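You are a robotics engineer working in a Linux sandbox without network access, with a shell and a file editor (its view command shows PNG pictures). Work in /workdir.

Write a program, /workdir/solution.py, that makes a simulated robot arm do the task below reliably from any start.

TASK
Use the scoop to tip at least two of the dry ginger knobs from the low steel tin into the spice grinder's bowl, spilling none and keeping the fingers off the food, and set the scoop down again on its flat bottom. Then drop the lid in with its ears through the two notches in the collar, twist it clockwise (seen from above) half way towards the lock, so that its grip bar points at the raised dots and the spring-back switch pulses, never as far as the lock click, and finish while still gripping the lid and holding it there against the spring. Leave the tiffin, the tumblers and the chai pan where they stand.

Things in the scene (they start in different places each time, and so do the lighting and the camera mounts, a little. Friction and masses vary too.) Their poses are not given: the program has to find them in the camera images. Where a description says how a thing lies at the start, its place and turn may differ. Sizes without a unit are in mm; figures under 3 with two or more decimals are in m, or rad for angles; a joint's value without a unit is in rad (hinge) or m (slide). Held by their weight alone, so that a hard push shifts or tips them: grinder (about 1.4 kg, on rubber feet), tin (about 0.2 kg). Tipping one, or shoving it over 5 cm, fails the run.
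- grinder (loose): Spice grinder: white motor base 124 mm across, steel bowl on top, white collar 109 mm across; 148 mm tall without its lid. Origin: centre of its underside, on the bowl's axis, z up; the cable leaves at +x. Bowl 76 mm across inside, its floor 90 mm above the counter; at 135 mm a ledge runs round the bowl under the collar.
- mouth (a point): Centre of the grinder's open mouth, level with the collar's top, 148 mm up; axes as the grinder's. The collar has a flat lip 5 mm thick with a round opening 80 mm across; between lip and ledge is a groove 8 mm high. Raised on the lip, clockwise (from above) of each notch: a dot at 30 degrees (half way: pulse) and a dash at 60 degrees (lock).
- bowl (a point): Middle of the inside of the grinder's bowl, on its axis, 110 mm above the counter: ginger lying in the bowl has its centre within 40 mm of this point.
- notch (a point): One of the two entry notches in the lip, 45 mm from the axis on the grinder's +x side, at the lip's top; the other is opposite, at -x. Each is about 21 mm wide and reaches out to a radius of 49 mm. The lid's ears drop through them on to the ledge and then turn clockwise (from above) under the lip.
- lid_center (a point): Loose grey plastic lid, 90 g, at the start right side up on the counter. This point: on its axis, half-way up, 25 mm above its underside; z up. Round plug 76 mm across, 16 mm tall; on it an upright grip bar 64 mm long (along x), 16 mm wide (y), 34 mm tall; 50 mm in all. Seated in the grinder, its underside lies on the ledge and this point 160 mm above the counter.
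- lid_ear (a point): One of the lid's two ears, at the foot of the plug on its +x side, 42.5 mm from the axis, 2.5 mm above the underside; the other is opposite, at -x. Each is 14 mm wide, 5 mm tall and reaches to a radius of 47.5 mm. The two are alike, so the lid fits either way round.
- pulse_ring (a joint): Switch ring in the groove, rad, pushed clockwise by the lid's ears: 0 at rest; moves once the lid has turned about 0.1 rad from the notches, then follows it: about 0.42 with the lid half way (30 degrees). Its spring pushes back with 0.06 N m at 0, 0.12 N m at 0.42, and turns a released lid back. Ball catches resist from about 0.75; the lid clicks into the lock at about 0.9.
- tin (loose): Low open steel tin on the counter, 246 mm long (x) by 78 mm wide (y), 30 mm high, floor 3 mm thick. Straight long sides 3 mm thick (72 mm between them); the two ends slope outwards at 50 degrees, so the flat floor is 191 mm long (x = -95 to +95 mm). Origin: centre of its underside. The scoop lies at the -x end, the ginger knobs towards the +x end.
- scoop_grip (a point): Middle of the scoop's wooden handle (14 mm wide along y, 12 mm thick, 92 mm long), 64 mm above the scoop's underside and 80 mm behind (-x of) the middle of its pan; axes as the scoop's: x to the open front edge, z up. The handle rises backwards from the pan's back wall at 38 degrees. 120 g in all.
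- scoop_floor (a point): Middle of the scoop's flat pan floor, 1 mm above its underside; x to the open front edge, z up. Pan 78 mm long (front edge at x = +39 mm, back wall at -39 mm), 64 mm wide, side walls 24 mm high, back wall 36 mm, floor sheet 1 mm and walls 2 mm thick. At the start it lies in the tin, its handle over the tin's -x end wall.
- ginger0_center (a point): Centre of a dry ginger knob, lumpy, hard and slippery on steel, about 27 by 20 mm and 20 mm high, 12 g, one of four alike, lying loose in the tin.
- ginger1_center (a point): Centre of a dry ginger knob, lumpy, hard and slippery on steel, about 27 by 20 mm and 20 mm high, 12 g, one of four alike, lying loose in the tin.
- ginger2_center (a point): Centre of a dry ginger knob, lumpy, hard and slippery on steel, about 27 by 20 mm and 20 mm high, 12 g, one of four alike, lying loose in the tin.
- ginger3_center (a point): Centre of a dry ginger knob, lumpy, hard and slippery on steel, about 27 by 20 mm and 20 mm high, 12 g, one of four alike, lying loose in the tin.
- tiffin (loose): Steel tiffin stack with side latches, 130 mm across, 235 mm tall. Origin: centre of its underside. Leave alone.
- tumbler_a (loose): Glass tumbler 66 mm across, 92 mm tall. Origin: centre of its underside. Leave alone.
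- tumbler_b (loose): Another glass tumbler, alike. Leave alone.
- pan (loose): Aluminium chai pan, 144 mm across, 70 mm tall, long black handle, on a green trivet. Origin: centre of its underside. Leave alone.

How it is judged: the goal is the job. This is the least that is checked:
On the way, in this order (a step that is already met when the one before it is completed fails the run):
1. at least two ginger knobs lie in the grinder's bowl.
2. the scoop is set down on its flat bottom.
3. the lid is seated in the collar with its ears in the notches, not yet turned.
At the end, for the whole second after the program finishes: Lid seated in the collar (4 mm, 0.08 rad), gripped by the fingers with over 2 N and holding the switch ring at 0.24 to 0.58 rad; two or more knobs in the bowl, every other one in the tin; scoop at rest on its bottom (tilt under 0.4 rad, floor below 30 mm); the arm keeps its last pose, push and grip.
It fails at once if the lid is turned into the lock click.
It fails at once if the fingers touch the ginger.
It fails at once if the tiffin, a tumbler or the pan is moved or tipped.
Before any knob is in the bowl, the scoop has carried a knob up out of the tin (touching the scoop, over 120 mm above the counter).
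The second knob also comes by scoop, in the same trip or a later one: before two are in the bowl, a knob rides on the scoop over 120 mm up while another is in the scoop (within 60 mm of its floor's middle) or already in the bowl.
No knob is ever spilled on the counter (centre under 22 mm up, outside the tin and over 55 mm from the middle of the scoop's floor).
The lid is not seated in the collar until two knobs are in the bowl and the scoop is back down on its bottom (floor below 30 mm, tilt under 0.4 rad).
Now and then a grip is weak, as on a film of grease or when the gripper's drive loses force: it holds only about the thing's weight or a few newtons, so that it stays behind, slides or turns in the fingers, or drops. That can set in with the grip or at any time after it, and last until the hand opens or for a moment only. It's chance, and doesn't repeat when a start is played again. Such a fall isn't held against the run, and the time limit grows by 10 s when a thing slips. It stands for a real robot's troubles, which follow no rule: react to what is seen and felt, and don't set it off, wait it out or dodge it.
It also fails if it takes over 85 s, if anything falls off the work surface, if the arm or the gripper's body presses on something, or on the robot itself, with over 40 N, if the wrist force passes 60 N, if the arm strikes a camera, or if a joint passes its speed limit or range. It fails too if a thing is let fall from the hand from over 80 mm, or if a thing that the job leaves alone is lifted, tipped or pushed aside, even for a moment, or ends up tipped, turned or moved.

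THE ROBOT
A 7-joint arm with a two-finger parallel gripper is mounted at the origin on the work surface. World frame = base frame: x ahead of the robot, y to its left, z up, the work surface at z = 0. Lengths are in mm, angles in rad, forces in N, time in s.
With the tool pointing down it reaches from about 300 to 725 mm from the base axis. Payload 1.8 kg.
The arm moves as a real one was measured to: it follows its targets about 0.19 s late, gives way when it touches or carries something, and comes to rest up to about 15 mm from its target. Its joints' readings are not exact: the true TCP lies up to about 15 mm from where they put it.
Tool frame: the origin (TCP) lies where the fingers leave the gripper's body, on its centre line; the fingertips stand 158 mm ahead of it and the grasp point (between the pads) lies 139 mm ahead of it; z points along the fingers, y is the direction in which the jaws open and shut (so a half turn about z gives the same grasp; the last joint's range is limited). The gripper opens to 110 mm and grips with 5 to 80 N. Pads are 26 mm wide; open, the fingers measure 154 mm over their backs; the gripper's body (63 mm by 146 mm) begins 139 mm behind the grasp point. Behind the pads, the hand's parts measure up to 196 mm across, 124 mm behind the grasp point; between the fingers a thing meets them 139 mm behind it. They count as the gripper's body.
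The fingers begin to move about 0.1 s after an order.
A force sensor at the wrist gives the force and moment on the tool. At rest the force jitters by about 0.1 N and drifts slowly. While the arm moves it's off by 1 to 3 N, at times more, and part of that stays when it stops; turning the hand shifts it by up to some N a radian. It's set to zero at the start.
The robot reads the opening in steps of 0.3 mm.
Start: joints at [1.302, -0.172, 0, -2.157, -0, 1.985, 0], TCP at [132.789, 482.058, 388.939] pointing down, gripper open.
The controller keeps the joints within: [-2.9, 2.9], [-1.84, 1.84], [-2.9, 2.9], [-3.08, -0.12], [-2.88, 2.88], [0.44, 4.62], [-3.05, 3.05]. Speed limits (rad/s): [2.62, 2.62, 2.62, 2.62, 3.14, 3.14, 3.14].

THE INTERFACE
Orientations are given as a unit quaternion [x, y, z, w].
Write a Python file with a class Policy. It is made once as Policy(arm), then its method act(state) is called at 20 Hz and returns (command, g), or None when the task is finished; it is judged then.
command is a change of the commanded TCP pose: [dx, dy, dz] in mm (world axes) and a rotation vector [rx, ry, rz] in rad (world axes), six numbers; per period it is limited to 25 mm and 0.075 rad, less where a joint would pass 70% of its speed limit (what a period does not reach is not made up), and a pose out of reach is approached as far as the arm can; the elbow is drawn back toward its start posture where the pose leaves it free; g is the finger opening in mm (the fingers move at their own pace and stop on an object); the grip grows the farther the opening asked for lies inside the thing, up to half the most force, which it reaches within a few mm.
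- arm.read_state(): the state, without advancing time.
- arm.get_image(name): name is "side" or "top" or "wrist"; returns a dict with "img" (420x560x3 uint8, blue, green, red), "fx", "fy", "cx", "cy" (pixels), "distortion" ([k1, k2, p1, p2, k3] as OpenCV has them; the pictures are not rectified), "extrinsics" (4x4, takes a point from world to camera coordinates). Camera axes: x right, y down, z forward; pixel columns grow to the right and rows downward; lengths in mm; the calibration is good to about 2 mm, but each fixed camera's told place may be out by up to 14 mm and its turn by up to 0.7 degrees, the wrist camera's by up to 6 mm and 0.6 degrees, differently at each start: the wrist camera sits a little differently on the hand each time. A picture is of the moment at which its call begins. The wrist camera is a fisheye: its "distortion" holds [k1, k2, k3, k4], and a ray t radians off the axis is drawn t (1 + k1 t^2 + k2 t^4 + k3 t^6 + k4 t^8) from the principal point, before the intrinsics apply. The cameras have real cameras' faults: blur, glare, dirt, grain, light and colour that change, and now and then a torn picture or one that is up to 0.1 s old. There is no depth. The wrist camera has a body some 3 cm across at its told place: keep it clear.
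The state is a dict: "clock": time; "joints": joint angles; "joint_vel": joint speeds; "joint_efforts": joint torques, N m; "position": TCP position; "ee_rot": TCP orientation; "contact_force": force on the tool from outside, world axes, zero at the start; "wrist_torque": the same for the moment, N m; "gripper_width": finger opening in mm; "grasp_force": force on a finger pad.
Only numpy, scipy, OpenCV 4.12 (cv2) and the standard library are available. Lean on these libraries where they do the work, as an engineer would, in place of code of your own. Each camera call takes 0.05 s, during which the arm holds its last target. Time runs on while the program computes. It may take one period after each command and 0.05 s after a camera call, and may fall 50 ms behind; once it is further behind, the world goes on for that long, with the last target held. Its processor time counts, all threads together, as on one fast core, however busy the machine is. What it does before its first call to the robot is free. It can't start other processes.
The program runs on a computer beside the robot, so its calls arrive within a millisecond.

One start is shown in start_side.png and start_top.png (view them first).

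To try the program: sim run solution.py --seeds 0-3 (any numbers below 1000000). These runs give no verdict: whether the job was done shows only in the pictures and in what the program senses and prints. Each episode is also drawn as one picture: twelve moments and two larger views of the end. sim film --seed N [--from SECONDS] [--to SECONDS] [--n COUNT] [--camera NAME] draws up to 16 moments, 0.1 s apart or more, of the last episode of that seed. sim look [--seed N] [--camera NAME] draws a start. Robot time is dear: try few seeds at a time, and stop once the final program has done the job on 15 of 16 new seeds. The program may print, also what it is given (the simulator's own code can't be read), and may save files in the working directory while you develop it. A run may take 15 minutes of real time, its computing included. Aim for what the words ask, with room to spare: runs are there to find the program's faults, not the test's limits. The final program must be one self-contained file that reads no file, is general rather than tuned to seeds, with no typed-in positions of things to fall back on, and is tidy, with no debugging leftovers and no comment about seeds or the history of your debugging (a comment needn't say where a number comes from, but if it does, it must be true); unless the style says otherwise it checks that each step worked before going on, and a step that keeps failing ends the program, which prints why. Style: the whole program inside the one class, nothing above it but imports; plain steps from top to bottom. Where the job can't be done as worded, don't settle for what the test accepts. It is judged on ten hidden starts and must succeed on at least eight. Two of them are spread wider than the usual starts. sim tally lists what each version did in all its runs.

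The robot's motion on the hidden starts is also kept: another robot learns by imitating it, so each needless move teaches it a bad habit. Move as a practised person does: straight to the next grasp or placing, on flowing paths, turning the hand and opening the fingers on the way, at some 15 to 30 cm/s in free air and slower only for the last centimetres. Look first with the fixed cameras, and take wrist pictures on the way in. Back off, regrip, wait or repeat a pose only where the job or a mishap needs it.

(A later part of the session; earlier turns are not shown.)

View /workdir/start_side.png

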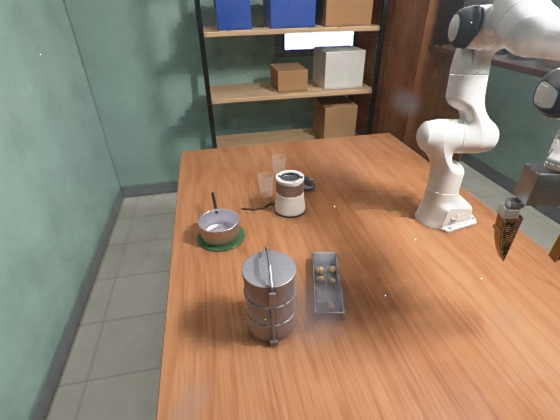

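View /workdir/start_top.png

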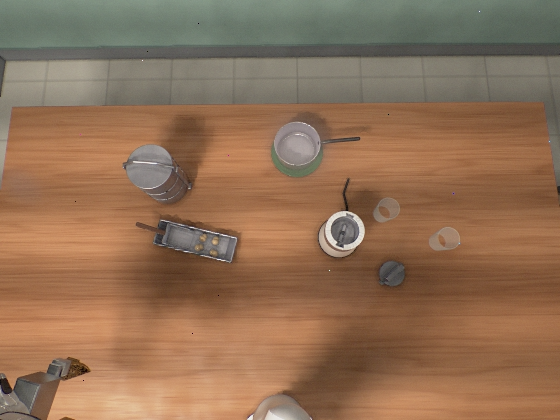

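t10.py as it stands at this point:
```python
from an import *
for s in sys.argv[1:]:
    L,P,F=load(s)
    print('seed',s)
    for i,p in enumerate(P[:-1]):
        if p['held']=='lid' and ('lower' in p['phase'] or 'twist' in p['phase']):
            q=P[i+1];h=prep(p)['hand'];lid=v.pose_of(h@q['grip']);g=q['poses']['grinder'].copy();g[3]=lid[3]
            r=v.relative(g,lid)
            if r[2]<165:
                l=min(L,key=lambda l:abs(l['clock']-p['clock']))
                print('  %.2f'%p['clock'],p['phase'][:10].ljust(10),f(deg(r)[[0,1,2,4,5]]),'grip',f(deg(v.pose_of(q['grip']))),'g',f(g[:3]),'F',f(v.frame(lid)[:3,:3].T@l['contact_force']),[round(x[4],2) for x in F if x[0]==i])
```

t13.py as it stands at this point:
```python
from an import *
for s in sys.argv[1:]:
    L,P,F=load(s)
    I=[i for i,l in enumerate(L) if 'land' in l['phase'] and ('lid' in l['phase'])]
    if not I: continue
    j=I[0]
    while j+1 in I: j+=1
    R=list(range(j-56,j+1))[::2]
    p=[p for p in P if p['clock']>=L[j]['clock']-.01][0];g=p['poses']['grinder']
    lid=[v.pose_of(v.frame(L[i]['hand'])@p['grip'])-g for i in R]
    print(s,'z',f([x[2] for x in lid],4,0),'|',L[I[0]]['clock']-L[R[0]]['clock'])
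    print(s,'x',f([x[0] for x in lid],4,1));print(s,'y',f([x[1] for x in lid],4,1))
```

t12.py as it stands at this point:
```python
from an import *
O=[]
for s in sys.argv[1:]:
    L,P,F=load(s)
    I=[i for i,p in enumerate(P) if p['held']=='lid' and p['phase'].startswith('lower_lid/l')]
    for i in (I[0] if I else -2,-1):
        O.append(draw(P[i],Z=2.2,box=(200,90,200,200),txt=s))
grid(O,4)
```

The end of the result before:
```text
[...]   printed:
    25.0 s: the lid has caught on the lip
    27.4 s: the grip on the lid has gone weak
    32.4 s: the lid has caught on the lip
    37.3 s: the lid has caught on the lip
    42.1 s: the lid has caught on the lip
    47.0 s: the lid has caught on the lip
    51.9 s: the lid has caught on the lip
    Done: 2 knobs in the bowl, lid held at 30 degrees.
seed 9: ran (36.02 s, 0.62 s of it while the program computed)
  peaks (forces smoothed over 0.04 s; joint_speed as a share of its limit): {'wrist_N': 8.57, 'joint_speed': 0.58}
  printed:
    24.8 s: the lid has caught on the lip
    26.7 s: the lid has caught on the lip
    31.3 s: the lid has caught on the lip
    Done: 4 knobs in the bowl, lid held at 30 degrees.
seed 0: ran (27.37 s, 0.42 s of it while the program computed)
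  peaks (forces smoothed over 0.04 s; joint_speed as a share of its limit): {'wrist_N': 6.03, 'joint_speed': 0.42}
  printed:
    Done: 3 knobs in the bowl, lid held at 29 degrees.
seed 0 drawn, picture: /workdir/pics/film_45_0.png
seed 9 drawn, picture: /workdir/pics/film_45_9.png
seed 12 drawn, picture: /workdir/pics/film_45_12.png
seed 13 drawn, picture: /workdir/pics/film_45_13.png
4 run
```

```bash
cd /workdir && python3 t10.py 9 13 | awk '$5>100||/seed/' | cut -c1-190; python3 t13.py 0 9 13; python3 an.py log 12 3 18 8; python3 an.py pics 12 2.5 18 20
```

View /workdir/m.png

```text
seed 9
  22.52 lower_lid  -220.7  -53.2  161.8   -0.0   -0.1 grip   -1.5   -1.5  -44.0   -0.4    0.5   -0.0 g  608.4  -82.4    1.8 F   -1.3   -0.6   -0.2 [np.float64(0.7)]
  24.82 lower_lid/   -0.4   -2.3  146.4    0.1   -0.2 grip   -0.6   -1.8  -43.3   -0.1    0.5    0.0 g  614.1  -78.6    4.4 F   -3.9   -1.1    4.6 [np.float64(0.68), np.float64(0.86)]
  24.93 lower_lid    -0.4   -2.3  146.4    0.1   -0.2 grip   -0.6   -1.8  -43.3   -0.1    0.4    0.0 g  614.1  -78.6    4.4 F   -4.2   -1.1    5.6 [np.float64(0.66)]
  25.07 lower_lid    -0.4   -2.3  146.4    0.1   -0.2 grip   -0.6   -1.8  -43.3   -0.0    0.4    0.0 g  614.2  -78.6    4.4 F   -4.2   -1.1    5.6 [np.float64(0.67), np.float64(0.84)]
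  25.27 lower_lid     0.7   -1.7  147.6   -0.0   -0.2 grip   -0.7   -1.8  -43.5   -0.1    0.4    0.0 g  614.3  -78.7    4.8 F   -1.4   -1.2   -2.1 [np.float64(0.6), np.float64(0.8)]
  25.48 lower_lid     2.5   -0.4  160.7   -0.1   -0.1 grip   -0.7   -1.8  -43.6    0.1    0.4    0.0 g  614.5  -78.8    4.4 F   -0.9   -1.1   -0.5 [np.float64(0.74), np.float64(0.75)]
  26.07 lower_lid    -3.0    0.7  164.7    0.3   -0.1 grip   -0.5   -1.8  -43.7    0.0    0.4    0.0 g  614.3  -79.1    4.7 F   -1.4   -1.0   -1.0 [np.float64(0.62), np.float64(0.88)]
  26.68 lower_lid/    0.4   -1.0  145.3    0.2   -0.1 grip    0.5   -1.8  -43.9   -0.0    0.5    0.0 g  614.3  -78.6    4.7 F   -2.9   -0.6    3.7 [np.float64(0.65), np.float64(0.79)]
  26.77 lower_lid     1.3   -0.6  144.8    0.2   -0.1 grip    1.4   -1.5  -44.3   -0.2    0.5    0.0 g  614.3  -78.6    4.7 F   -4.3   -0.5    5.9 [np.float64(0.74)]
  26.93 lower_lid     1.5   -0.5  144.9    0.2   -0.1 grip    1.6   -1.3  -44.3   -0.3    0.5    0.0 g  614.3  -78.6    4.7 F   -4.2   -0.5    5.4 [np.float64(0.68), np.float64(0.76)]
  27.12 lower_lid     2.2   -0.2  147.1    0.0   -0.1 grip    1.0   -1.0  -43.8   -0.3    0.5   -0.0 g  614.3  -78.5    4.8 F   -1.1   -1.2   -2.2 [np.float64(0.7), np.float64(0.77)]
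  27.32 lower_lid     3.4    0.2  160.8   -0.1   -0.1 grip    0.6   -0.8  -44.1   -0.4    0.5   -0.0 g  614.6  -78.8    4.4 F   -1.1   -0.8   -0.8 [np.float64(0.54), np.float64(0.72)]
  28.52 lower_lid/    1.4   -1.2  145.9    0.1    0.0 grip   -0.6   -1.7  -43.3    0.1    0.4    0.0 g  614.3  -78.5    4.7 F   -2.6   -0.6    3.1 [np.float64(0.7), np.float64(0.77)]
  29.93 twist_lid/    7.2    6.9  144.4   -0.9    0.5 grip   -0.7   -1.7  -44.3   -0.2    0.5    0.0 g  612.9  -78.8    5.0 F   -0.8    0.5    2.9 [np.float64(0.71), np.float64(0.78)]
  31.32 lower_lid     7.4   -4.7  145.3   -0.8    0.1 grip   -0.8   -2.3  -43.5   -0.1    0.4    0.0 g  612.9  -78.8    5.0 F   -4.6   -1.6    7.4 [np.float64(0.66)]
  31.52 lower_lid     5.8   -4.9  146.1   -0.8    0.1 grip   -0.8   -2.1  -43.5   -0.1    0.4    0.0 g  614.0  -78.3    4.2 F   -1.2   -2.6    4.0 [np.float64(0.7), np.float64(0.76)]
  31.77 lower_lid     1.3    1.8  149.2    0.5    0.4 grip    1.1   -1.5  -43.9    0.2    0.5    0.0 g  614.4  -78.7    4.8 F   -1.5   -0.2   -2.4 [np.float64(0.66), np.float64(0.78)]
  31.98 lower_lid     2.7    2.2  163.0    0.3    0.4 grip    1.4   -1.8  -44.5    0.1    0.5    0.0 g  614.5  -78.9    4.5 F   -0.3   -0.7   -0.6 [np.float64(0.68), np.float64(0.81)]
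  32.58 lower_lid    -4.5    3.5  162.6    0.5    0.4 grip    1.0   -1.6  -44.3   -0.1    0.5    0.0 g  614.3  -79.0    4.4 F   -1.5   -0.7   -1.1 [np.float64(0.62), np.float64(0.9)]
  33.23 lower_lid/   -2.8    2.2  144.1    0.0    0.3 grip    1.4   -1.2  -44.5   -0.2    0.5    0.0 g  614.0  -78.7    5.0 F   -1.7   -0.4    3.4 [np.float64(0.59), np.float64(0.91)]
seed 13
  23.07 lower_lid    77.3 -115.8  155.4   -0.2   -0.1 grip   -1.9   -2.4  -43.4   -0.3   -0.2   -0.4 g  652.0 -137.1    2.5 F    0.5    2.1   -1.4 [np.float64(0.67)]
  24.42 lower_lid     0.6   -1.4  164.0    0.0   -0.1 grip   -1.0   -2.7  -43.4   -0.2   -0.2   -0.4 g  658.6 -138.0    6.0 F    0.8    1.3   -0.6 [np.float64(0.69), np.float64(0.91)]
  25.02 lower_lid/    1.9   -1.2  146.1   -0.0   -0.1 grip   -1.2   -2.9  -43.2    0.0   -0.2   -0.4 g  658.5 -137.6    6.6 F   -0.9    0.9    4.9 [np.float64(0.67), np.float64(0.85)]
  25.12 lower_lid     1.7   -1.4  145.9   -0.0   -0.1 grip   -1.4   -3.0  -43.4   -0.0   -0.2   -0.4 g  658.5 -137.6    6.6 F   -0.8    0.8    5.6 [np.float64(0.74)]
  25.27 lower_lid     1.7   -1.4  145.8   -0.0   -0.0 grip   -1.5   -3.1  -43.4   -0.0   -0.2   -0.4 g  658.4 -137.6    6.6 F   -0.9    0.7    5.6 [np.float64(0.71), np.float64(0.87)]
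  25.47 lower_lid     2.0   -1.2  147.0   -0.1   -0.0 grip   -1.3   -3.0  -43.5    0.0   -0.2   -0.4 g  658.5 -137.6    6.8 F    1.3    1.3   -1.9 [np.float64(0.72), np.float64(0.86)]
  25.67 lower_lid     2.3    0.2  160.9   -0.0   -0.1 grip   -1.2   -2.8  -43.5   -0.3   -0.2   -0.4 g  658.6 -137.9    6.5 F    1.3    1.2   -1.3 [np.float64(0.72), np.float64(0.88)]
  27.27 lower_lid/    1.3   -0.7  136.6   -0.2   -0.1 grip   -1.6   -2.3  -43.7   -0.2   -0.1   -0.4 g  658.2 -137.1    6.4 F   -0.1    0.3    5.7 [np.float64(0.62), np.float64(0.86)]
  31.07 twist_lid/    0.8   -0.8  136.3   -0.2   -0.4 grip    0.5   -0.7  -43.9   -2.5   -0.7   -0.1 g  657.2 -136.6    6.9 F    0.6    2.5    2.6 [np.float64(0.53), np.float64(0.81)]
  32.47 lower_lid     0.3   -1.3  136.3   -0.2   -0.5 grip    0.9   -1.1  -44.0   -2.6   -0.7   -0.1 g  657.2 -136.6    6.9 F    1.2    1.2    1.9 [np.float64(0.49)]
  32.67 lower_lid    -1.3   -1.6  136.8   -0.2   -0.5 grip    0.8   -1.3  -44.0   -2.8   -0.7   -0.1 g  658.4 -137.4    6.5 F    1.5    1.7   -0.3 [np.float64(0.51), np.float64(0.84)]
  32.92 lower_lid    -3.0   -3.2  147.7    0.4   -0.7 grip    1.6   -1.9  -44.0   -2.6   -0.6   -0.1 g  658.7 -137.8    6.0 F    1.4    1.4   -1.1 [np.float64(0.49), np.float64(0.83)]
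  33.72 lower_lid    -3.4   -3.0  164.7    0.2   -0.6 grip    1.3   -1.5  -43.9   -2.8   -0.7   -0.1 g  658.8 -138.3    6.1 F    0.6    1.7   -1.2 [np.float64(0.43), np.float64(0.88)]
  34.57 lower_lid/    0.7   -0.8  136.4    0.1   -0.1 grip    1.3   -1.4  -44.3   -2.8   -0.6   -0.1 g  658.6 -137.4    6.3 F   -1.1    0.3    4.4 [np.float64(0.63), np.float64(0.83)]
  35.92 twist_lid/    4.4    8.3  136.4   -0.2    1.3 grip    2.0   -1.9  -43.9   -2.4   -0.7   -0.1 g  657.0 -136.6    6.7 F    0.2    1.9    5.7 [np.float64(0.51), np.float64(0.86)]
  37.32 lower_lid     7.2    3.1  136.3   -0.6    1.1 grip    2.3   -2.7  -43.8   -2.6   -0.7   -0.1 g  657.0 -136.6    6.7 F    1.3    1.3    5.1 [np.float64(0.51)]
  37.52 lower_lid     5.5    2.6  136.4   -0.5    1.1 grip    2.4   -2.9  -44.0   -2.6   -0.7   -0.1 g  658.3 -137.3    6.7 F    2.4    1.9    1.1 [np.float64(0.54), np.float64(0.83)]
  37.77 lower_lid    -3.0    2.0  143.1    0.9    0.5 grip    2.2   -2.1  -43.9   -2.6   -0.7   -0.1 g  658.7 -137.7    6.7 F    0.6    1.3   -2.2 [np.float64(0.53), np.float64(0.86)]
  37.97 lower_lid     0.6    4.8  163.5    0.4    0.6 grip    2.0   -2.2  -44.4   -2.6   -0.6   -0.1 g  658.8 -138.1    6.5 F    0.5    1.8   -0.1 [np.float64(0.42), np.float64(0.96)]
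  38.57 lower_lid    -1.8    0.5  164.4    0.4   -0.1 grip    2.1   -2.2  -44.0   -2.5   -0.7   -0.1 g  658.9 -138.2    6.3 F    0.9    1.0   -0.8 [np.float64(0.45), np.float64(0.92)]
  39.42 lower_lid/    1.6    1.8  136.5    0.1   -0.0 grip    1.8   -1.5  -43.9   -2.6   -0.6   -0.1 g  658.7 -137.5    6.7 F   -1.3    1.3    4.3 [np.float64(0.66), np.float64(0.89)]
  40.77 twist_lid/    5.1    3.9  136.2   -0.4    0.1 grip    1.7   -2.0  -44.0   -2.4   -0.6   -0.1 g  657.2 -136.6    6.9 F    0.6    2.6    2.8 [np.float64(0.52), np.float64(0.85)]
  42.17 lower_lid     8.3   -0.9  135.9   -0.8   -0.3 grip    1.7   -2.2  -43.9   -2.5   -0.7   -0.1 g  657.2 -136.6    6.9 F   -1.0    0.6    5.3 [np.float64(0.57)]
  42.37 lower_lid     6.5   -0.9  136.1   -0.7   -0.3 grip    1.6   -2.1  -44.1   -2.6   -0.7   -0.1 g  658.6 -137.3    6.6 F    1.4    1.1    3.1 [np.float64(0.54), np.float64(0.9)]
  42.62 lower_lid     0.9   -2.0  143.5    0.3   -0.6 grip    1.9   -1.9  -44.0   -2.5   -0.7   -0.1 g  659.0 -137.7    6.4 F    1.4    1.1   -2.4 [np.float64(0.55), np.float64(0.78)]
  42.82 lower_lid     0.7   -1.3  163.6    0.0   -0.5 grip    1.4   -1.5  -44.3   -2.6   -0.6   -0.1 g  659.0 -138.2    6.2 F    0.7    1.9    0.2 [np.float64(0.48), np.float64(0.92)]
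  43.42 lower_lid    -5.3   -3.6  164.1    0.2   -0.6 grip    1.5   -1.9  -43.6   -2.8   -0.7   -0.1 g  659.0 -138.3    6.3 F    1.2    0.9   -0.8 [np.float64(0.57), np.float64(0.87)]
  44.32 lower_lid/   -0.1   -0.8  136.8    0.0    0.1 grip    2.6   -2.3  -43.9   -2.7   -0.7   -0.1 g  658.6 -137.5    6.3 F   -0.9    0.7    4.4 [np.float64(0.6), np.float64(0.87)]
  45.67 twist_lid/    3.7    5.7  136.5   -0.2    1.1 grip    1.9   -2.2  -43.7   -2.5   -0.7   -0.1 g  657.0 -136.6    6.7 F    0.0    1.7    6.1 [np.float64(0.57), np.float64(0.87)]
  47.07 lower_lid     5.3    2.6  136.1   -0.5    1.1 grip    1.4   -2.4  -44.0   -2.5   -0.6   -0.1 g  657.0 -136.6    6.7 F    1.6    1.2    6.1 [np.float64(0.5)]
  47.27 lower_lid     3.0    2.5  136.9   -0.5    1.1 grip    0.9   -2.2  -43.8   -2.6   -0.6   -0.1 g  658.3 -137.3    6.4 F    2.7    1.7    1.9 [np.float64(0.53), np.float64(0.89)]
  47.52 lower_lid    -4.1    1.2  142.6    0.8    0.4 grip    1.9   -1.9  -43.7   -2.7   -0.7   -0.1 g  658.6 -137.7    6.6 F    0.7    1.4   -2.2 [np.float64(0.52), np.float64(0.84)]
  47.72 lower_lid    -0.3    3.9  162.7    0.4    0.5 grip    2.1   -2.1  -44.2   -2.6   -0.7   -0.1 g  658.9 -138.1    6.2 F    2.1    1.4   -0.2 [np.float64(0.47), np.float64(0.95)]
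  48.32 lower_lid    -4.6    1.9  163.3    0.5    0.0 grip    1.6   -1.8  -44.1   -2.8   -0.7   -0.1 g  658.9 -138.2    6.3 F    0.8    1.5   -0.9 [np.float64(0.58), np.float64(0.9)]
  49.17 lower_lid/   -0.0    1.7  137.1    0.1    0.1 grip    2.4   -1.9  -43.4   -2.7   -0.7   -0.1 g  658.8 -137.5    6.5 F   -0.7    0.8    3.7 [np.float64(0.59), np.float64(0.86)]
  50.52 twist_lid/    2.1    1.7  136.0   -0.4   -0.2 grip    1.6   -1.9  -44.1   -2.4   -0.6   -0.1 g  657.3 -136.7    7.0 F    0.5    2.1    3.1 [np.float64(0.59), np.float64(0.83)]
  51.92 lower_lid     3.9    1.2  136.3   -0.5   -0.4 grip    1.3   -0.6  -43.8   -2.9   -0.7   -0.1 g  657.3 -136.7    7.0 F    0.7    0.7    3.3 [np.float64(0.62)]
  52.12 lower_lid     2.2    1.1  136.8   -0.5   -0.4 grip    1.3   -0.6  -43.8   -2.8   -0.6   -0.1 g  658.8 -137.3    6.5 F    0.7    0.5    2.7 [np.float64(0.61), np.float64(0.83)]
  52.37 lower_lid    -0.2    0.3  143.6    0.1   -0.6 grip    1.8   -0.7  -44.2   -2.7   -0.7   -0.1 g  659.1 -137.7    6.4 F    0.0    1.2   -2.6 [np.float64(0.54), np.float64(0.78)]
  52.57 lower_lid     2.3   -1.2  164.3   -0.2   -0.5 grip    1.3   -1.1  -44.2   -2.7   -0.7   -0.1 g  659.1 -138.2    6.2 F    1.0    1.2   -0.1 [np.float64(0.49), np.float64(0.9)]
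  53.17 lower_lid    -2.7   -4.8  164.5    0.2   -0.5 grip    0.9   -1.5  -44.0   -2.7   -0.7   -0.1 g  659.1 -138.3    6.0 F    0.7    1.3   -0.5 [np.float64(0.52), np.float64(0.86)]
  54.02 lower_lid/    1.6   -1.7  137.0    0.1   -0.0 grip    1.1   -1.2  -44.1   -2.7   -0.6   -0.1 g  658.7 -137.5    6.0 F   -0.8    1.2    4.5 [np.float64(0.61), np.float64(0.8)]
0 z   -3   -3    1   14   46   68   93  128  145  160  175  178  177  174  172  171  171  170  167  162  158  154  150  147  144  140  137  134  132 | 2.4499999999999993
0 x -68.3 -68.2 -69.8 -70.7 -66.9 -66.2 -66.9 -66.7 -66.2 -61.6 -48.1 -35.4 -26.6 -11.8 -4.4  0.5  0.3  0.2  1.2  1.3  0.9  0.5  0.1 -0.2 -0.3 -0.3 -0.4 -0.3 -0.2
0 y -119.0 -119.1 -119.9 -120.2 -119.3 -118.5 -118.4 -119.2 -116.6 -107.6 -86.4 -61.5 -43.9 -18.2 -5.8  2.3  1.3  0.0 -1.5 -1.6 -1.2 -0.9 -0.8 -1.0 -1.1 -1.1 -1.0 -0.9 -0.6
9 z   -3   -3   -2    1   15   47   69   93  128  145  159  173  175  175  174  173  172  172  173  173  173  173  170  166  160  156  153  149  146 | 3.0500000000000007
9 x -114.9 -114.3 -114.3 -116.2 -117.5 -113.5 -112.7 -113.2 -112.9 -112.7 -109.2 -98.0 -90.0 -80.7 -64.6 -50.0 -34.5 -22.9 -7.5  0.5  1.1  0.5  0.3 -0.2 -0.6 -0.6 -0.4 -0.3 -0.9
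9 y -215.2 -215.3 -215.3 -216.2 -216.5 -215.5 -214.7 -214.7 -215.4 -213.1 -204.9 -184.7 -169.4 -147.9 -111.1 -82.8 -54.7 -34.8 -9.3  2.7  3.2  0.5 -1.7 -1.8 -1.8 -1.8 -1.9 -2.0 -1.9
13 z    1   -2   -2   -2   -2   -2   -1    7   35   57   80  117  135  152  169  174  173  173  172  169  168  166  165  164  161  158  154  149  146 | 3.0
13 x -53.7 -53.4 -52.6 -52.0 -52.0 -51.9 -51.7 -52.6 -51.6 -50.6 -51.5 -51.0 -50.7 -48.1 -40.3 -31.1 -21.3 -15.6 -8.8 -3.2 -2.1 -2.4 -1.6 -0.4  1.2  1.6  1.4  0.8  0.6
13 y -145.1 -144.6 -144.4 -144.4 -144.4 -144.4 -144.3 -143.8 -145.1 -146.1 -145.9 -145.4 -142.4 -132.7 -109.7 -83.6 -52.0 -31.4 -7.5  2.1  2.5  0.2 -1.2 -1.5 -1.8 -1.8 -1.7 -1.6 -1.5
 3.01 grip_scoop/reach    465.7  380.4  174.2  -50.0   20.9    0.0 |e -0.6  2.3  2.6 -0.1  0.1 -0.0 |t  0.8  1.1  1.9 -0.0 |F  0.7  0.0 -0.9 -0.65 -0.65  0.02 |40.0 0.0
 3.46 grip_scoop/reach    540.1  356.8  158.1  -77.7   25.4    0.0 |e -0.5  3.6  2.4 -0.4  0.4 -0.0 |t  0.5  1.5  2.3  0.0 |F  0.3  0.1  0.2 -1.09 -0.35  0.03 |40.0 0.0
 4.01 grip_scoop/reach    603.0  326.9  151.4  -98.8   29.0   -0.0 |e -1.0  2.4  2.2 -0.0  0.4  0.0 |t  0.7  2.2  3.3  0.2 |F  1.9  0.7  1.0 -1.20 -0.02 -0.03 |40.0 0.0
 4.51 grip_scoop/reach    608.1  324.2  128.7 -102.4   30.2   -0.2 |e  2.5 -3.8 -3.3  0.1 -0.1  0.2 |t -0.2  2.6  2.9  0.3 |F  0.5  0.2  1.1 -1.15  0.18  0.07 |40.0 0.0
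 4.96 grip_scoop/reach    610.5  318.4   71.8 -103.1   29.8   -0.2 |e  1.2  0.8  4.4  0.2  0.2  0.2 |t  1.1  2.1  4.1  0.4 |F  0.6  1.0 -0.4 -1.26  0.15  0.04 |40.0 0.0
 5.36 grip_scoop/close_o  611.8  321.0   66.2 -103.3   30.2   -0.1 |e -0.3 -1.4  1.6  0.4 -0.2  0.1 |t  1.9  1.5  7.2  0.5 |F  0.7  0.6  0.3 -1.18  0.16  0.03 |40.0 0.0
 5.91 scoop_up            611.5  318.0   67.5 -103.1   30.8    0.1 |e -2.1 -4.1  0.4 -0.1 -0.4 -0.1 |t  0.4 -1.4  7.5  0.4 |F  1.1  1.6 -0.9 -1.15  0.17  0.03 |11.7 39.6
 6.41 scoop_up            600.3  274.1   68.7 -104.1   31.6    0.4 |e -2.1  4.9 -0.3 -0.2  0.2 -0.4 |t -1.0 -0.2  7.5  0.4 |F  1.3  0.3 -1.0 -1.26  0.19  0.01 |11.7 39.6
 6.96 scoop_up            588.1  235.7   68.3 -104.3   31.5   -0.1 |e -0.2  1.7  0.1  0.1  0.1  0.1 |t -1.6  1.6  7.5  0.4 |F  1.1  1.5 -0.6 -1.30  0.23  0.04 |11.7 39.6
 7.46 scoop_up            584.4  223.8   68.0 -104.2   31.4   -0.2 |e  0.2 -0.1 -0.5  0.0 -0.4  0.1 |t -1.9  2.9  7.3  0.3 |F  1.3  0.9 -0.1 -1.14  0.02 -0.04 |11.7 39.6
 8.01 scoop_up            580.8  227.6   63.7 -103.8   23.9    0.1 |e  3.7 -4.5 -1.9 -0.4 -0.2 -0.1 |t  1.4  1.3  6.2  0.3 |F  1.4  0.8 -1.4 -0.97 -0.05  0.02 |11.7 39.7
 8.56 scoop_up            589.2  243.7   62.4 -104.9   22.1   -0.1 |e  0.7  1.7 -0.8 -0.0  0.1  0.0 |t  3.8  3.8  4.9  0.3 |F  0.1 -0.0  0.0 -1.10  0.17  0.04 |11.7 39.6
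 9.11 scoop_up            591.8  251.9   60.9 -105.2   17.0   -0.4 |e -0.0  1.1 -0.3  0.1 -0.3  0.4 |t  4.1  3.6  4.2  0.2 |F  0.8 -0.6 -1.9 -0.74 -0.01  0.02 |11.7 39.7
 9.61 pour                593.2  265.4   62.8 -104.5    6.6    0.2 |e  0.2 -7.1  5.6 -0.4 -0.2 -0.2 |t  4.5  0.2  5.4  0.0 |F  1.1  1.6 -2.9 -0.06 -0.04  0.02 |11.7 39.7
10.11 pour                593.2  246.1  156.8 -104.6    8.5    0.5 |e -3.0  3.2 -0.8  0.3  0.2 -0.5 |t  3.7  0.1  6.8  0.1 |F  0.8  0.5 -2.3 -0.27 -0.06  0.02 |11.7 39.7
10.56 pour                566.1  188.2  209.7 -104.1    9.5    0.5 |e -3.9 -0.0 -4.7 -0.1  0.1 -0.6 |t  2.5  0.3  5.2  0.1 |F  1.5  1.3 -0.2 -0.27 -0.05  0.03 |11.7 39.7
11.11 pour                508.0   69.1  203.8 -104.1   10.2   -0.1 |e -0.9  0.8 -0.6  0.1 -0.1  0.0 |t  2.3  1.0  5.3  0.2 |F  0.9 -1.1 -2.0 -0.61  0.05  0.05 |11.7 39.7
11.66 pour                482.0   17.7  202.1 -103.5   10.4   -0.2 |e -1.4 -2.4  1.6 -0.0  0.5  0.1 |t  0.9  1.5  5.7  0.1 |F  1.0  1.1 -1.3 -0.41 -0.01  0.04 |11.7 39.7
12.21 pour                475.7   -0.5  222.6 -103.7   26.0   -0.1 |e  1.8  3.1  0.2  0.2  0.2  0.3 |t  1.1  1.2  6.6  0.3 |F -0.4  0.2 -1.9 -1.12  0.19  0.05 |11.7 39.7
12.71 pour                468.2  -11.3  240.1 -103.1   41.1    0.4 |e  3.5 -4.0  2.2  0.2  0.4  0.6 |t  2.7  1.0  6.6  0.4 |F  0.8  1.3 -2.3 -2.03  0.31 -0.03 |11.7 39.7
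13.26 pour                460.0  -52.1  265.9 -103.4   63.6    0.4 |e -0.4  0.0  1.2  1.2  0.3  1.1 |t  3.3 -0.3  7.0  0.5 |F  0.6 -0.8 -1.0 -2.52  0.51  0.04 |11.7 40.0
13.86 pour                455.5  -66.9  272.6 -104.3   68.7    0.7 |e -3.3  2.4 -3.0 -0.5 -0.6 -0.9 |t  1.5  3.4 11.1  0.7 |F  0.7  0.2 -0.1 -2.55  0.58  0.03 |11.7 40.0
14.36 enter_tin           464.6   -6.8  279.3 -104.4   51.8    0.8 |e  2.5 -1.8 -15.5 -0.7 -1.9 -1.0 |t  1.2  3.9 10.2  0.5 |F -0.9 -2.3  0.1 -1.94  0.51  0.15 |11.7 40.0
14.81 enter_tin           495.0   70.8  248.8 -103.9   43.5    0.5 |e  1.3 -3.4 -5.0 -0.8 -0.1 -0.8 |t  1.5  2.6  8.3  0.3 |F  0.1 -0.8 -0.4 -1.96  0.41  0.04 |11.7 40.0
15.31 enter_tin           545.1  183.5  213.8 -103.6   45.2    0.8 |e  1.8  1.4 -1.9 -0.8  0.0 -0.8 |t  2.1  3.3  8.3  0.3 |F  2.5  1.6 -1.6 -1.78  0.26 -0.05 |11.7 40.0
15.76 enter_tin           589.0  287.6  182.9 -103.5   46.3    0.3 |e  1.5 -1.1  1.5 -0.8  0.2 -0.3 |t  2.4  3.1  8.1  0.3 |F -0.1  0.7 -2.3 -2.01  0.43  0.09 |11.7 40.0
16.26 enter_tin           613.0  347.5  167.2 -103.9   50.2    0.4 |e  1.7 -4.9 -0.3 -0.6 -0.0 -0.4 |t  3.2  1.1  8.8  0.5 |F  0.5  1.4 -0.8 -2.05  0.43  0.07 |11.7 40.0
```

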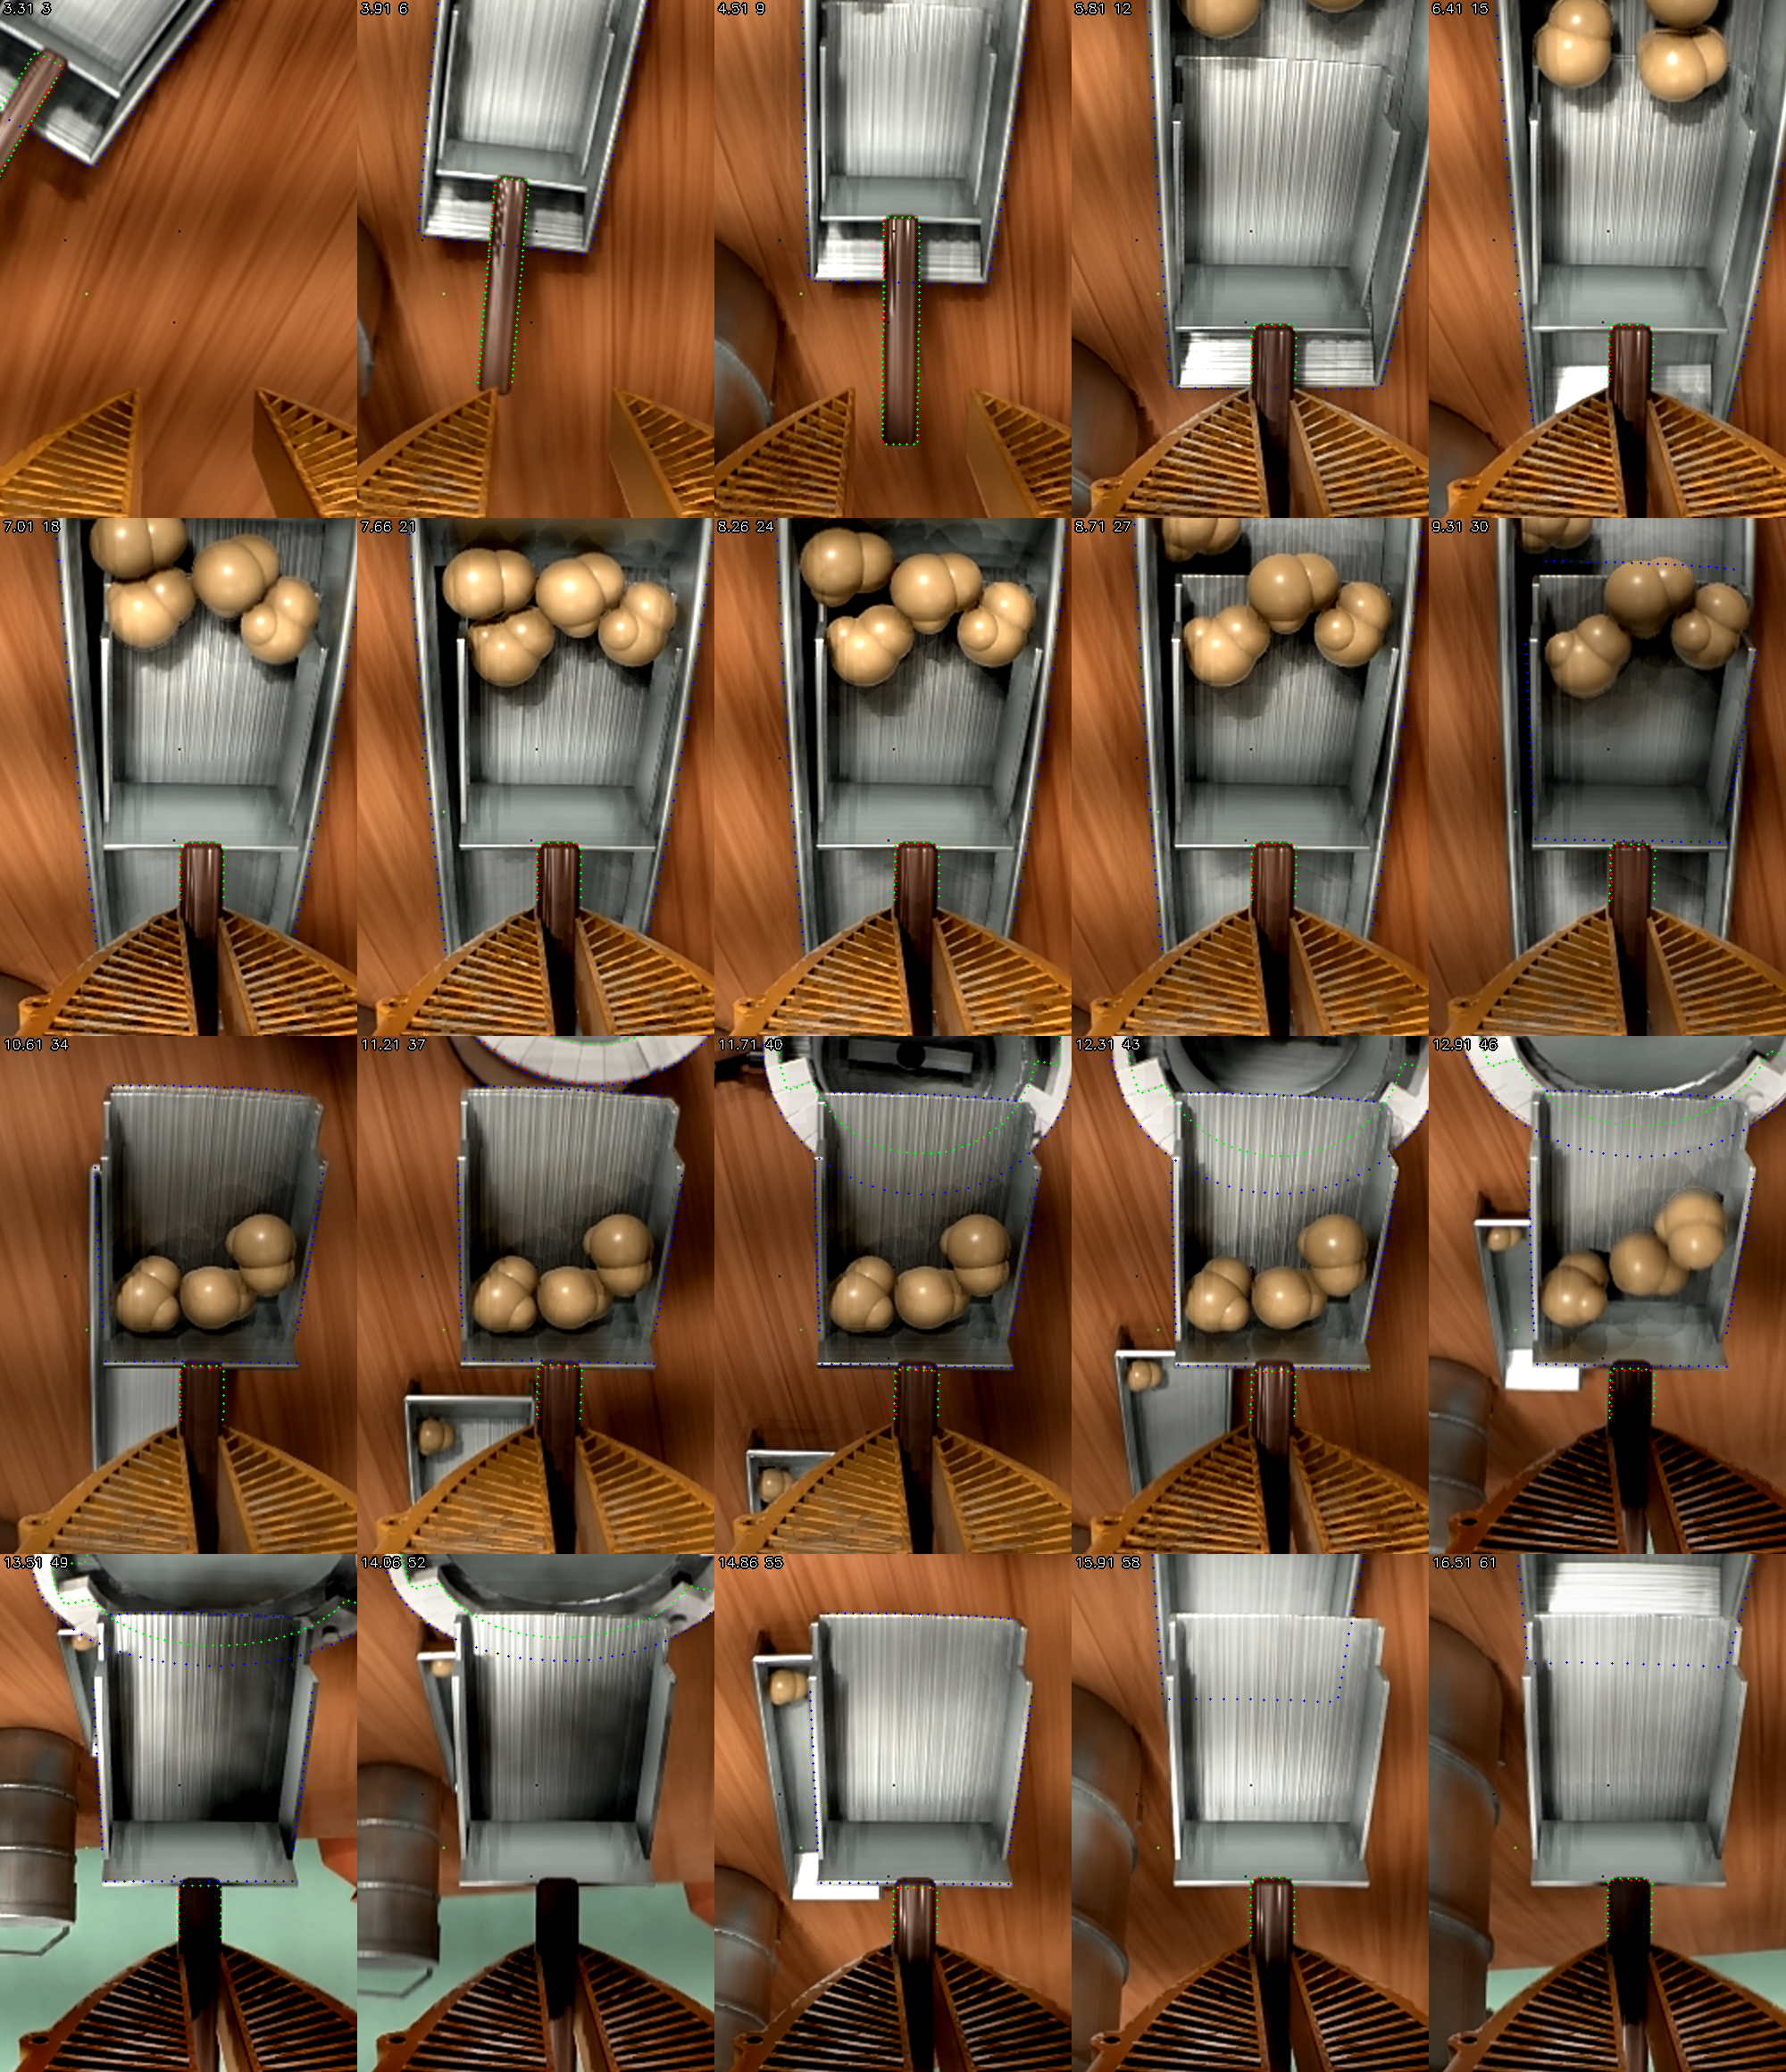

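```bash
cd /workdir && python3 an.py log 9 23.2 24.9 1 | cut -c1-135; python3 an.py fits 9 23 25; python3 an.py log 13 23.4 25.1 1 | cut -c1-135;  python3 t12.py 13 9
```

View /workdir/m.png

```text
23.23 lower_lid           568.8 -151.4  221.1   21.0   -0.3   -0.1 |e  4.1  0.0 -1.1 -1.2 -0.2  0.1 |t -1.0  2.4  6.0 -0.3 |F -2.2 -1.8
23.32 lower_lid           580.1 -131.8  220.7   15.1   -0.2    0.0 |e  4.7  2.2 -0.7 -0.5 -0.3 -0.0 |t -0.8  2.5  6.0 -0.4 |F -0.7 -1.4
23.38 lower_lid           586.2 -121.6  220.6   13.1   -0.1    0.0 |e  3.1 -0.1 -0.5 -0.4 -0.4 -0.0 |t -0.7  2.5  6.0 -0.4 |F  0.3 -0.9
23.43 lower_lid           591.9 -112.0  220.5   11.1   -0.1    0.0 |e  2.4 -1.3 -0.1 -0.5 -0.4 -0.0 |t -0.6  2.4  6.0 -0.4 |F -1.4 -1.1
23.52 lower_lid           602.9  -93.8  220.9    7.1   -0.1   -0.0 |e  1.2 -3.5  0.3 -0.4 -0.4  0.0 |t -0.4  2.0  6.0 -0.4 |F  0.7 -0.2
23.57 lower_lid           607.4  -86.4  221.2    5.8   -0.1   -0.1 |e -0.1 -5.8  0.4 -0.4 -0.4  0.1 |t -0.5  1.5  6.0 -0.5 |F -0.4  0.2
23.62 lower_lid           611.0  -80.7  221.4    4.7   -0.1   -0.1 |e -0.7 -6.9  0.6 -0.4 -0.4  0.1 |t -0.5  1.0  6.1 -0.5 |F  0.3  0.1
23.73 lower_lid           615.5  -74.4  221.6    3.0   -0.3   -0.1 |e -0.8 -6.3  0.7 -0.5 -0.3  0.1 |t -0.7 -0.5  6.2 -0.6 |F -0.2  0.6
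23.77 lower_lid           616.1  -73.6  221.4    2.6   -0.3   -0.1 |e -0.4 -5.6  0.6 -0.4 -0.2  0.1 |t -0.8 -1.2  6.3 -0.6 |F -0.3  0.2
23.82 lower_lid           616.1  -73.9  221.3    2.3   -0.3   -0.1 |e  0.0 -4.5  0.3 -0.3 -0.2  0.1 |t -0.8 -1.7  6.3 -0.6 |F -1.2 -0.8
23.93 lower_lid           615.8  -75.6  221.2    2.0   -0.2   -0.1 |e  0.7 -1.9 -1.2 -0.2 -0.2  0.1 |t -0.6 -2.2  6.1 -0.7 |F -0.9 -0.5
23.98 lower_lid           615.5  -76.6  221.0    1.9   -0.2   -0.1 |e  0.8 -0.8 -1.7 -0.1 -0.3  0.1 |t -0.5 -2.3  5.9 -0.7 |F -0.9 -0.9
24.02 lower_lid           615.3  -77.6  220.5    1.8   -0.2   -0.1 |e  0.8  0.1 -2.4  0.0 -0.2  0.1 |t -0.4 -2.3  5.6 -0.7 |F -0.9 -1.1
24.12 lower_lid           615.3  -78.8  218.0    1.5   -0.3   -0.2 |e  0.6  1.3 -2.5  0.2 -0.1  0.1 |t -0.3 -2.0  5.0 -0.8 |F -1.5 -1.1
24.18 lower_lid           615.0  -78.9  216.3    1.4   -0.3   -0.2 |e  0.7  1.4 -1.9  0.2 -0.1  0.1 |t -0.2 -1.8  4.7 -0.8 |F -1.1 -1.0
24.23 lower_lid           614.8  -78.9  214.5    1.4   -0.3   -0.2 |e  0.8  1.4 -1.6  0.2 -0.1  0.1 |t -0.1 -1.6  4.6 -0.8 |F -1.0 -0.7
24.32 lower_lid           614.6  -78.9  210.3    1.2   -0.3   -0.2 |e  0.7  1.5 -0.6  0.2 -0.1  0.1 |t  0.1 -1.3  4.4 -0.8 |F -0.8 -0.5
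24.38 lower_lid/land      614.4  -78.9  208.3    1.1   -0.3   -0.2 |e  0.8  1.5  0.2  0.2 -0.2  0.1 |t  0.2 -1.1  4.4 -0.9 |F -0.9 -1.1
24.43 lower_lid/land      614.3  -78.9  206.4    1.1   -0.3   -0.2 |e  0.9  1.5  0.5  0.2 -0.2  0.1 |t  0.3 -0.9  4.4 -0.9 |F -0.7 -0.8
24.48 lower_lid/land      614.4  -78.9  204.5    1.0   -0.3   -0.2 |e  0.8  1.6  0.4  0.1 -0.2  0.2 |t  0.4 -0.7  4.4 -0.9 |F -0.8 -1.0
24.52 lower_lid/land      614.5  -79.0  202.6    1.0   -0.3   -0.2 |e  0.6  1.6  0.6  0.1 -0.1  0.2 |t  0.4 -0.6  4.4 -0.9 |F -0.8 -0.9
24.57 lower_lid/land      614.5  -79.0  200.8    1.0   -0.3   -0.2 |e  0.5  1.7  0.8  0.1 -0.1  0.2 |t  0.5 -0.4  4.4 -0.9 |F -0.7 -1.0
24.62 lower_lid/land      614.6  -79.0  198.9    1.0   -0.3   -0.2 |e  0.5  1.7  0.9  0.1 -0.1  0.2 |t  0.6 -0.2  4.4 -0.9 |F -1.3 -0.6
24.68 lower_lid/land      614.6  -79.0  197.1    1.0   -0.4   -0.2 |e  0.4  1.8  0.7  0.1 -0.1  0.2 |t  0.6  0.1  4.4 -0.9 |F -1.3 -1.0
24.73 lower_lid/land      614.6  -79.0  195.3    1.0   -0.4   -0.2 |e  0.4  1.8  0.7  0.1 -0.1  0.2 |t  0.7  0.3  4.4 -1.0 |F -0.9 -0.6
24.77 lower_lid/land      614.1  -79.0  194.1    1.0   -0.3   -0.2 |e  0.9  1.8  0.2  0.1 -0.1  0.2 |t  0.8  0.5  4.4 -1.0 |F -4.0 -1.2
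24.82 lower_lid           614.1  -79.0  194.2    1.0   -0.3   -0.2 |e  0.8  1.8 -1.6  0.1 -0.1  0.2 |t  0.9  0.7  4.2 -1.0 |F -3.9 -1.1
74 23.02 lower_lid              lid        549.2  -190.1   178.6    29.8     0.1    -0.2  0.77  |  -0.3  -0.2   0.1   0.0   0.1
74 23.02 lower_lid              grinder    607.8   -82.4     1.5     2.5    -0.0    -0.0  0.16  |  -0.7  -0.0  -0.3  -0.2  -0.0
74 23.02 lower_lid              grinder    616.9   -78.3     3.2     1.3    -0.0    -0.0  0.63  |   0.5   0.1   1.4  -1.4   0.0
75 23.23 lower_lid              lid        568.6  -153.2   176.8    20.9     0.2    -0.1  0.69  |  -0.2  -0.1  -0.2   0.1   0.0
75 23.23 lower_lid              grinder    616.2   -79.2     5.5     1.6    -0.0    -0.0  0.58  |  -0.7  -0.9   2.3   0.3   0.0
76 23.43 lower_lid              lid        591.2  -113.7   176.5    10.7     0.4     0.0  0.68  |  -0.1  -0.1   0.2  -0.2   0.0
76 23.43 lower_lid              grinder    615.6   -78.9     4.8     1.8    -0.0    -0.0  0.65  |  -0.6   0.4  -0.7   0.2  -0.0
77 23.62 lower_lid              lid        610.5   -82.6   177.7     4.8     0.3    -0.1  0.70  |   0.2  -0.1   0.5   0.3  -0.1
77 23.62 lower_lid              grinder    614.6   -79.4     4.8     1.7    -0.0    -0.0  0.84  |  -1.0  -0.6   0.1  -0.1   0.0
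78 23.82 lower_lid              lid        615.5   -75.8   177.6     2.5     0.2    -0.1  0.72  |   0.1  -0.3   0.4   0.4  -0.0
78 23.82 lower_lid              grinder    614.6   -79.1     4.8     1.1    -0.0    -0.0  0.80  |   0.0   0.3  -0.0  -0.5   0.0
79 24.02 lower_lid              lid        614.7   -79.6   176.8     1.9     0.2    -0.1  0.74  |   0.0  -0.3   0.4   0.4  -0.0
79 24.02 lower_lid              grinder    614.6   -79.2     4.9     1.3    -0.0    -0.0  0.81  |  -0.0  -0.0   0.0   0.2   0.0
80 24.23 lower_lid              lid        614.2   -80.9   170.9     1.5     0.1    -0.1  0.66  |   0.0  -0.3   0.5   0.3  -0.0
80 24.23 lower_lid              grinder    614.3   -79.1     4.6     1.1    -0.0    -0.0  0.90  |  -0.3   0.1  -0.2  -0.2   0.0
81 24.82 lower_lid/land         lid        613.8   -81.0   150.9     0.9     0.1    -0.2  0.68  |   0.3  -0.2   0.8   0.1  -0.0
81 24.82 lower_lid/land         grinder    614.1   -78.6     4.4     1.1     0.0    -0.0  0.86  |  -0.2   0.5  -0.2  -0.0   0.0
82 24.93 lower_lid              lid        613.8   -81.0   150.8     0.9     0.1    -0.2  0.66  |   0.3  -0.2   0.8   0.1  -0.0
23.42 lower_lid           632.8 -211.1  223.0  -44.6   -0.1    0.6 |e -0.5  2.0 -3.2  0.5  0.3 -0.2 |t -0.3  0.5  5.6 -0.3 |F  1.6 -1.4
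23.52 lower_lid           639.5 -188.9  222.5  -41.9   -0.1    0.6 |e  0.1  0.8 -2.5  0.3  0.2 -0.2 |t -0.3  0.6  5.4 -0.3 |F  1.4  0.7
23.57 lower_lid           642.6 -178.0  222.4  -40.8   -0.1    0.5 |e -0.2 -2.4 -2.3  0.2  0.2 -0.2 |t -0.3  0.5  5.3 -0.3 |F  1.2  2.3
23.62 lower_lid           645.2 -168.2  222.2  -39.8   -0.1    0.5 |e  0.5 -3.7 -2.2  0.2  0.2 -0.1 |t -0.3  0.3  5.2 -0.2 |F  1.6  1.0
23.72 lower_lid           649.8 -151.0  221.6  -37.8    0.2    0.4 |e  2.3 -5.0 -1.7  0.0 -0.0 -0.0 |t  0.1 -0.5  4.9 -0.2 |F  1.9  1.2
23.77 lower_lid           652.2 -144.4  221.1  -37.1    0.2    0.4 |e  2.1 -6.4 -1.4 -0.0 -0.1  0.0 |t  0.3 -1.1  4.8 -0.2 |F  2.4  2.0
23.82 lower_lid           654.4 -139.6  220.4  -36.6    0.3    0.3 |e  1.9 -6.6 -1.0 -0.1 -0.1  0.0 |t  0.5 -1.8  4.7 -0.3 |F  1.8  1.9
23.92 lower_lid           657.8 -134.7  218.8  -36.1    0.3    0.3 |e  1.5 -4.8 -0.1 -0.0 -0.1  0.0 |t  0.9 -3.0  4.6 -0.3 |F  1.1  1.2
23.97 lower_lid           658.5 -134.0  217.9  -36.1    0.3    0.3 |e  1.4 -4.1  0.5 -0.1 -0.1  0.1 |t  1.1 -3.5  4.7 -0.3 |F  1.7  1.4
24.02 lower_lid           658.9 -134.3  217.1  -36.1    0.3    0.3 |e  1.4 -3.2  0.8 -0.1 -0.2  0.1 |t  1.2 -3.9  4.8 -0.3 |F  2.0  0.7
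24.12 lower_lid           658.9 -135.8  215.7  -36.3    0.4    0.2 |e  1.9 -1.0  1.0 -0.2 -0.2  0.1 |t  1.7 -4.1  5.1 -0.4 |F  1.4  0.7
24.17 lower_lid           658.8 -136.5  215.3  -36.4    0.4    0.2 |e  2.2 -0.2  1.1 -0.3 -0.2  0.2 |t  2.0 -4.1  5.2 -0.4 |F  0.9  0.9
24.22 lower_lid           658.6 -137.1  214.9  -36.5    0.4    0.2 |e  2.5  0.4  0.8 -0.3 -0.3  0.2 |t  2.3 -4.1  5.3 -0.4 |F  1.1  0.7
24.32 lower_lid           659.5 -138.0  214.3  -36.9    0.3    0.2 |e  1.7  1.2 -0.2 -0.2 -0.1  0.2 |t  2.7 -3.8  5.2 -0.5 |F  1.7  0.7
24.37 lower_lid           660.1 -138.1  214.0  -37.0    0.2    0.2 |e  1.2  1.4 -0.5 -0.2 -0.1  0.1 |t  2.8 -3.6  5.2 -0.5 |F  1.8  0.6
24.42 lower_lid           660.6 -138.2  213.5  -37.1    0.2    0.3 |e  0.7  1.4 -1.1 -0.2 -0.0  0.1 |t  2.9 -3.4  5.0 -0.5 |F  1.4  0.5
24.52 lower_lid           661.8 -138.5  211.9  -37.3    0.1    0.3 |e -0.5  1.6 -1.9 -0.1  0.1  0.1 |t  2.8 -3.0  4.6 -0.5 |F  1.5  0.4
24.57 lower_lid/land      662.1 -138.5  210.7  -37.3    0.1    0.3 |e -0.9  1.7 -1.7 -0.1  0.1  0.1 |t  2.7 -2.8  4.6 -0.4 |F  1.7  0.5
24.62 lower_lid/land      662.4 -138.6  209.4  -37.3    0.1    0.3 |e -1.2  1.7 -1.8 -0.0  0.1  0.1 |t  2.5 -2.6  4.6 -0.4 |F  1.6  0.6
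24.67 lower_lid/land      662.5 -138.6  207.7  -37.3    0.1    0.3 |e -1.4  1.7 -1.8  0.0  0.1  0.1 |t  2.4 -2.4  4.6 -0.4 |F  1.8  0.7
24.72 lower_lid/land      662.5 -138.5  205.6  -37.3    0.1    0.3 |e -1.5  1.7 -1.3  0.1  0.1  0.1 |t  2.2 -2.2  4.6 -0.4 |F  1.9  0.3
24.77 lower_lid/land      662.3 -138.5  203.3  -37.2    0.1    0.3 |e -1.3  1.7 -0.7  0.1  0.1  0.1 |t  2.1 -2.1  4.6 -0.4 |F  1.4  0.6
24.82 lower_lid/land      662.1 -138.4  201.0  -37.0    0.1    0.3 |e -1.1  1.6 -0.1  0.1  0.1  0.1 |t  1.9 -1.9  4.6 -0.4 |F  1.4  0.4
24.87 lower_lid/land      661.8 -138.3  198.8  -36.7    0.2    0.3 |e -0.9  1.6  0.1  0.1  0.0  0.1 |t  1.8 -1.7  4.6 -0.4 |F  1.4  0.8
24.92 lower_lid/land      661.6 -138.3  196.8  -36.5    0.2    0.3 |e -0.7  1.5  0.4  0.0 -0.0  0.1 |t  1.8 -1.5  4.6 -0.4 |F  1.7  1.4
24.97 lower_lid/land      661.6 -138.2  195.9  -36.2    0.2    0.3 |e -0.7  1.5 -0.4  0.1  0.0  0.1 |t  1.7 -1.3  4.6 -0.4 |F -1.0  2.0
25.02 lower_lid           661.8 -138.3  195.9  -36.0    0.1    0.3 |e -0.9  1.6 -2.2  0.1  0.1  0.1 |t  1.6 -1.1  4.3 -0.4 |F -0.2  1.2
```

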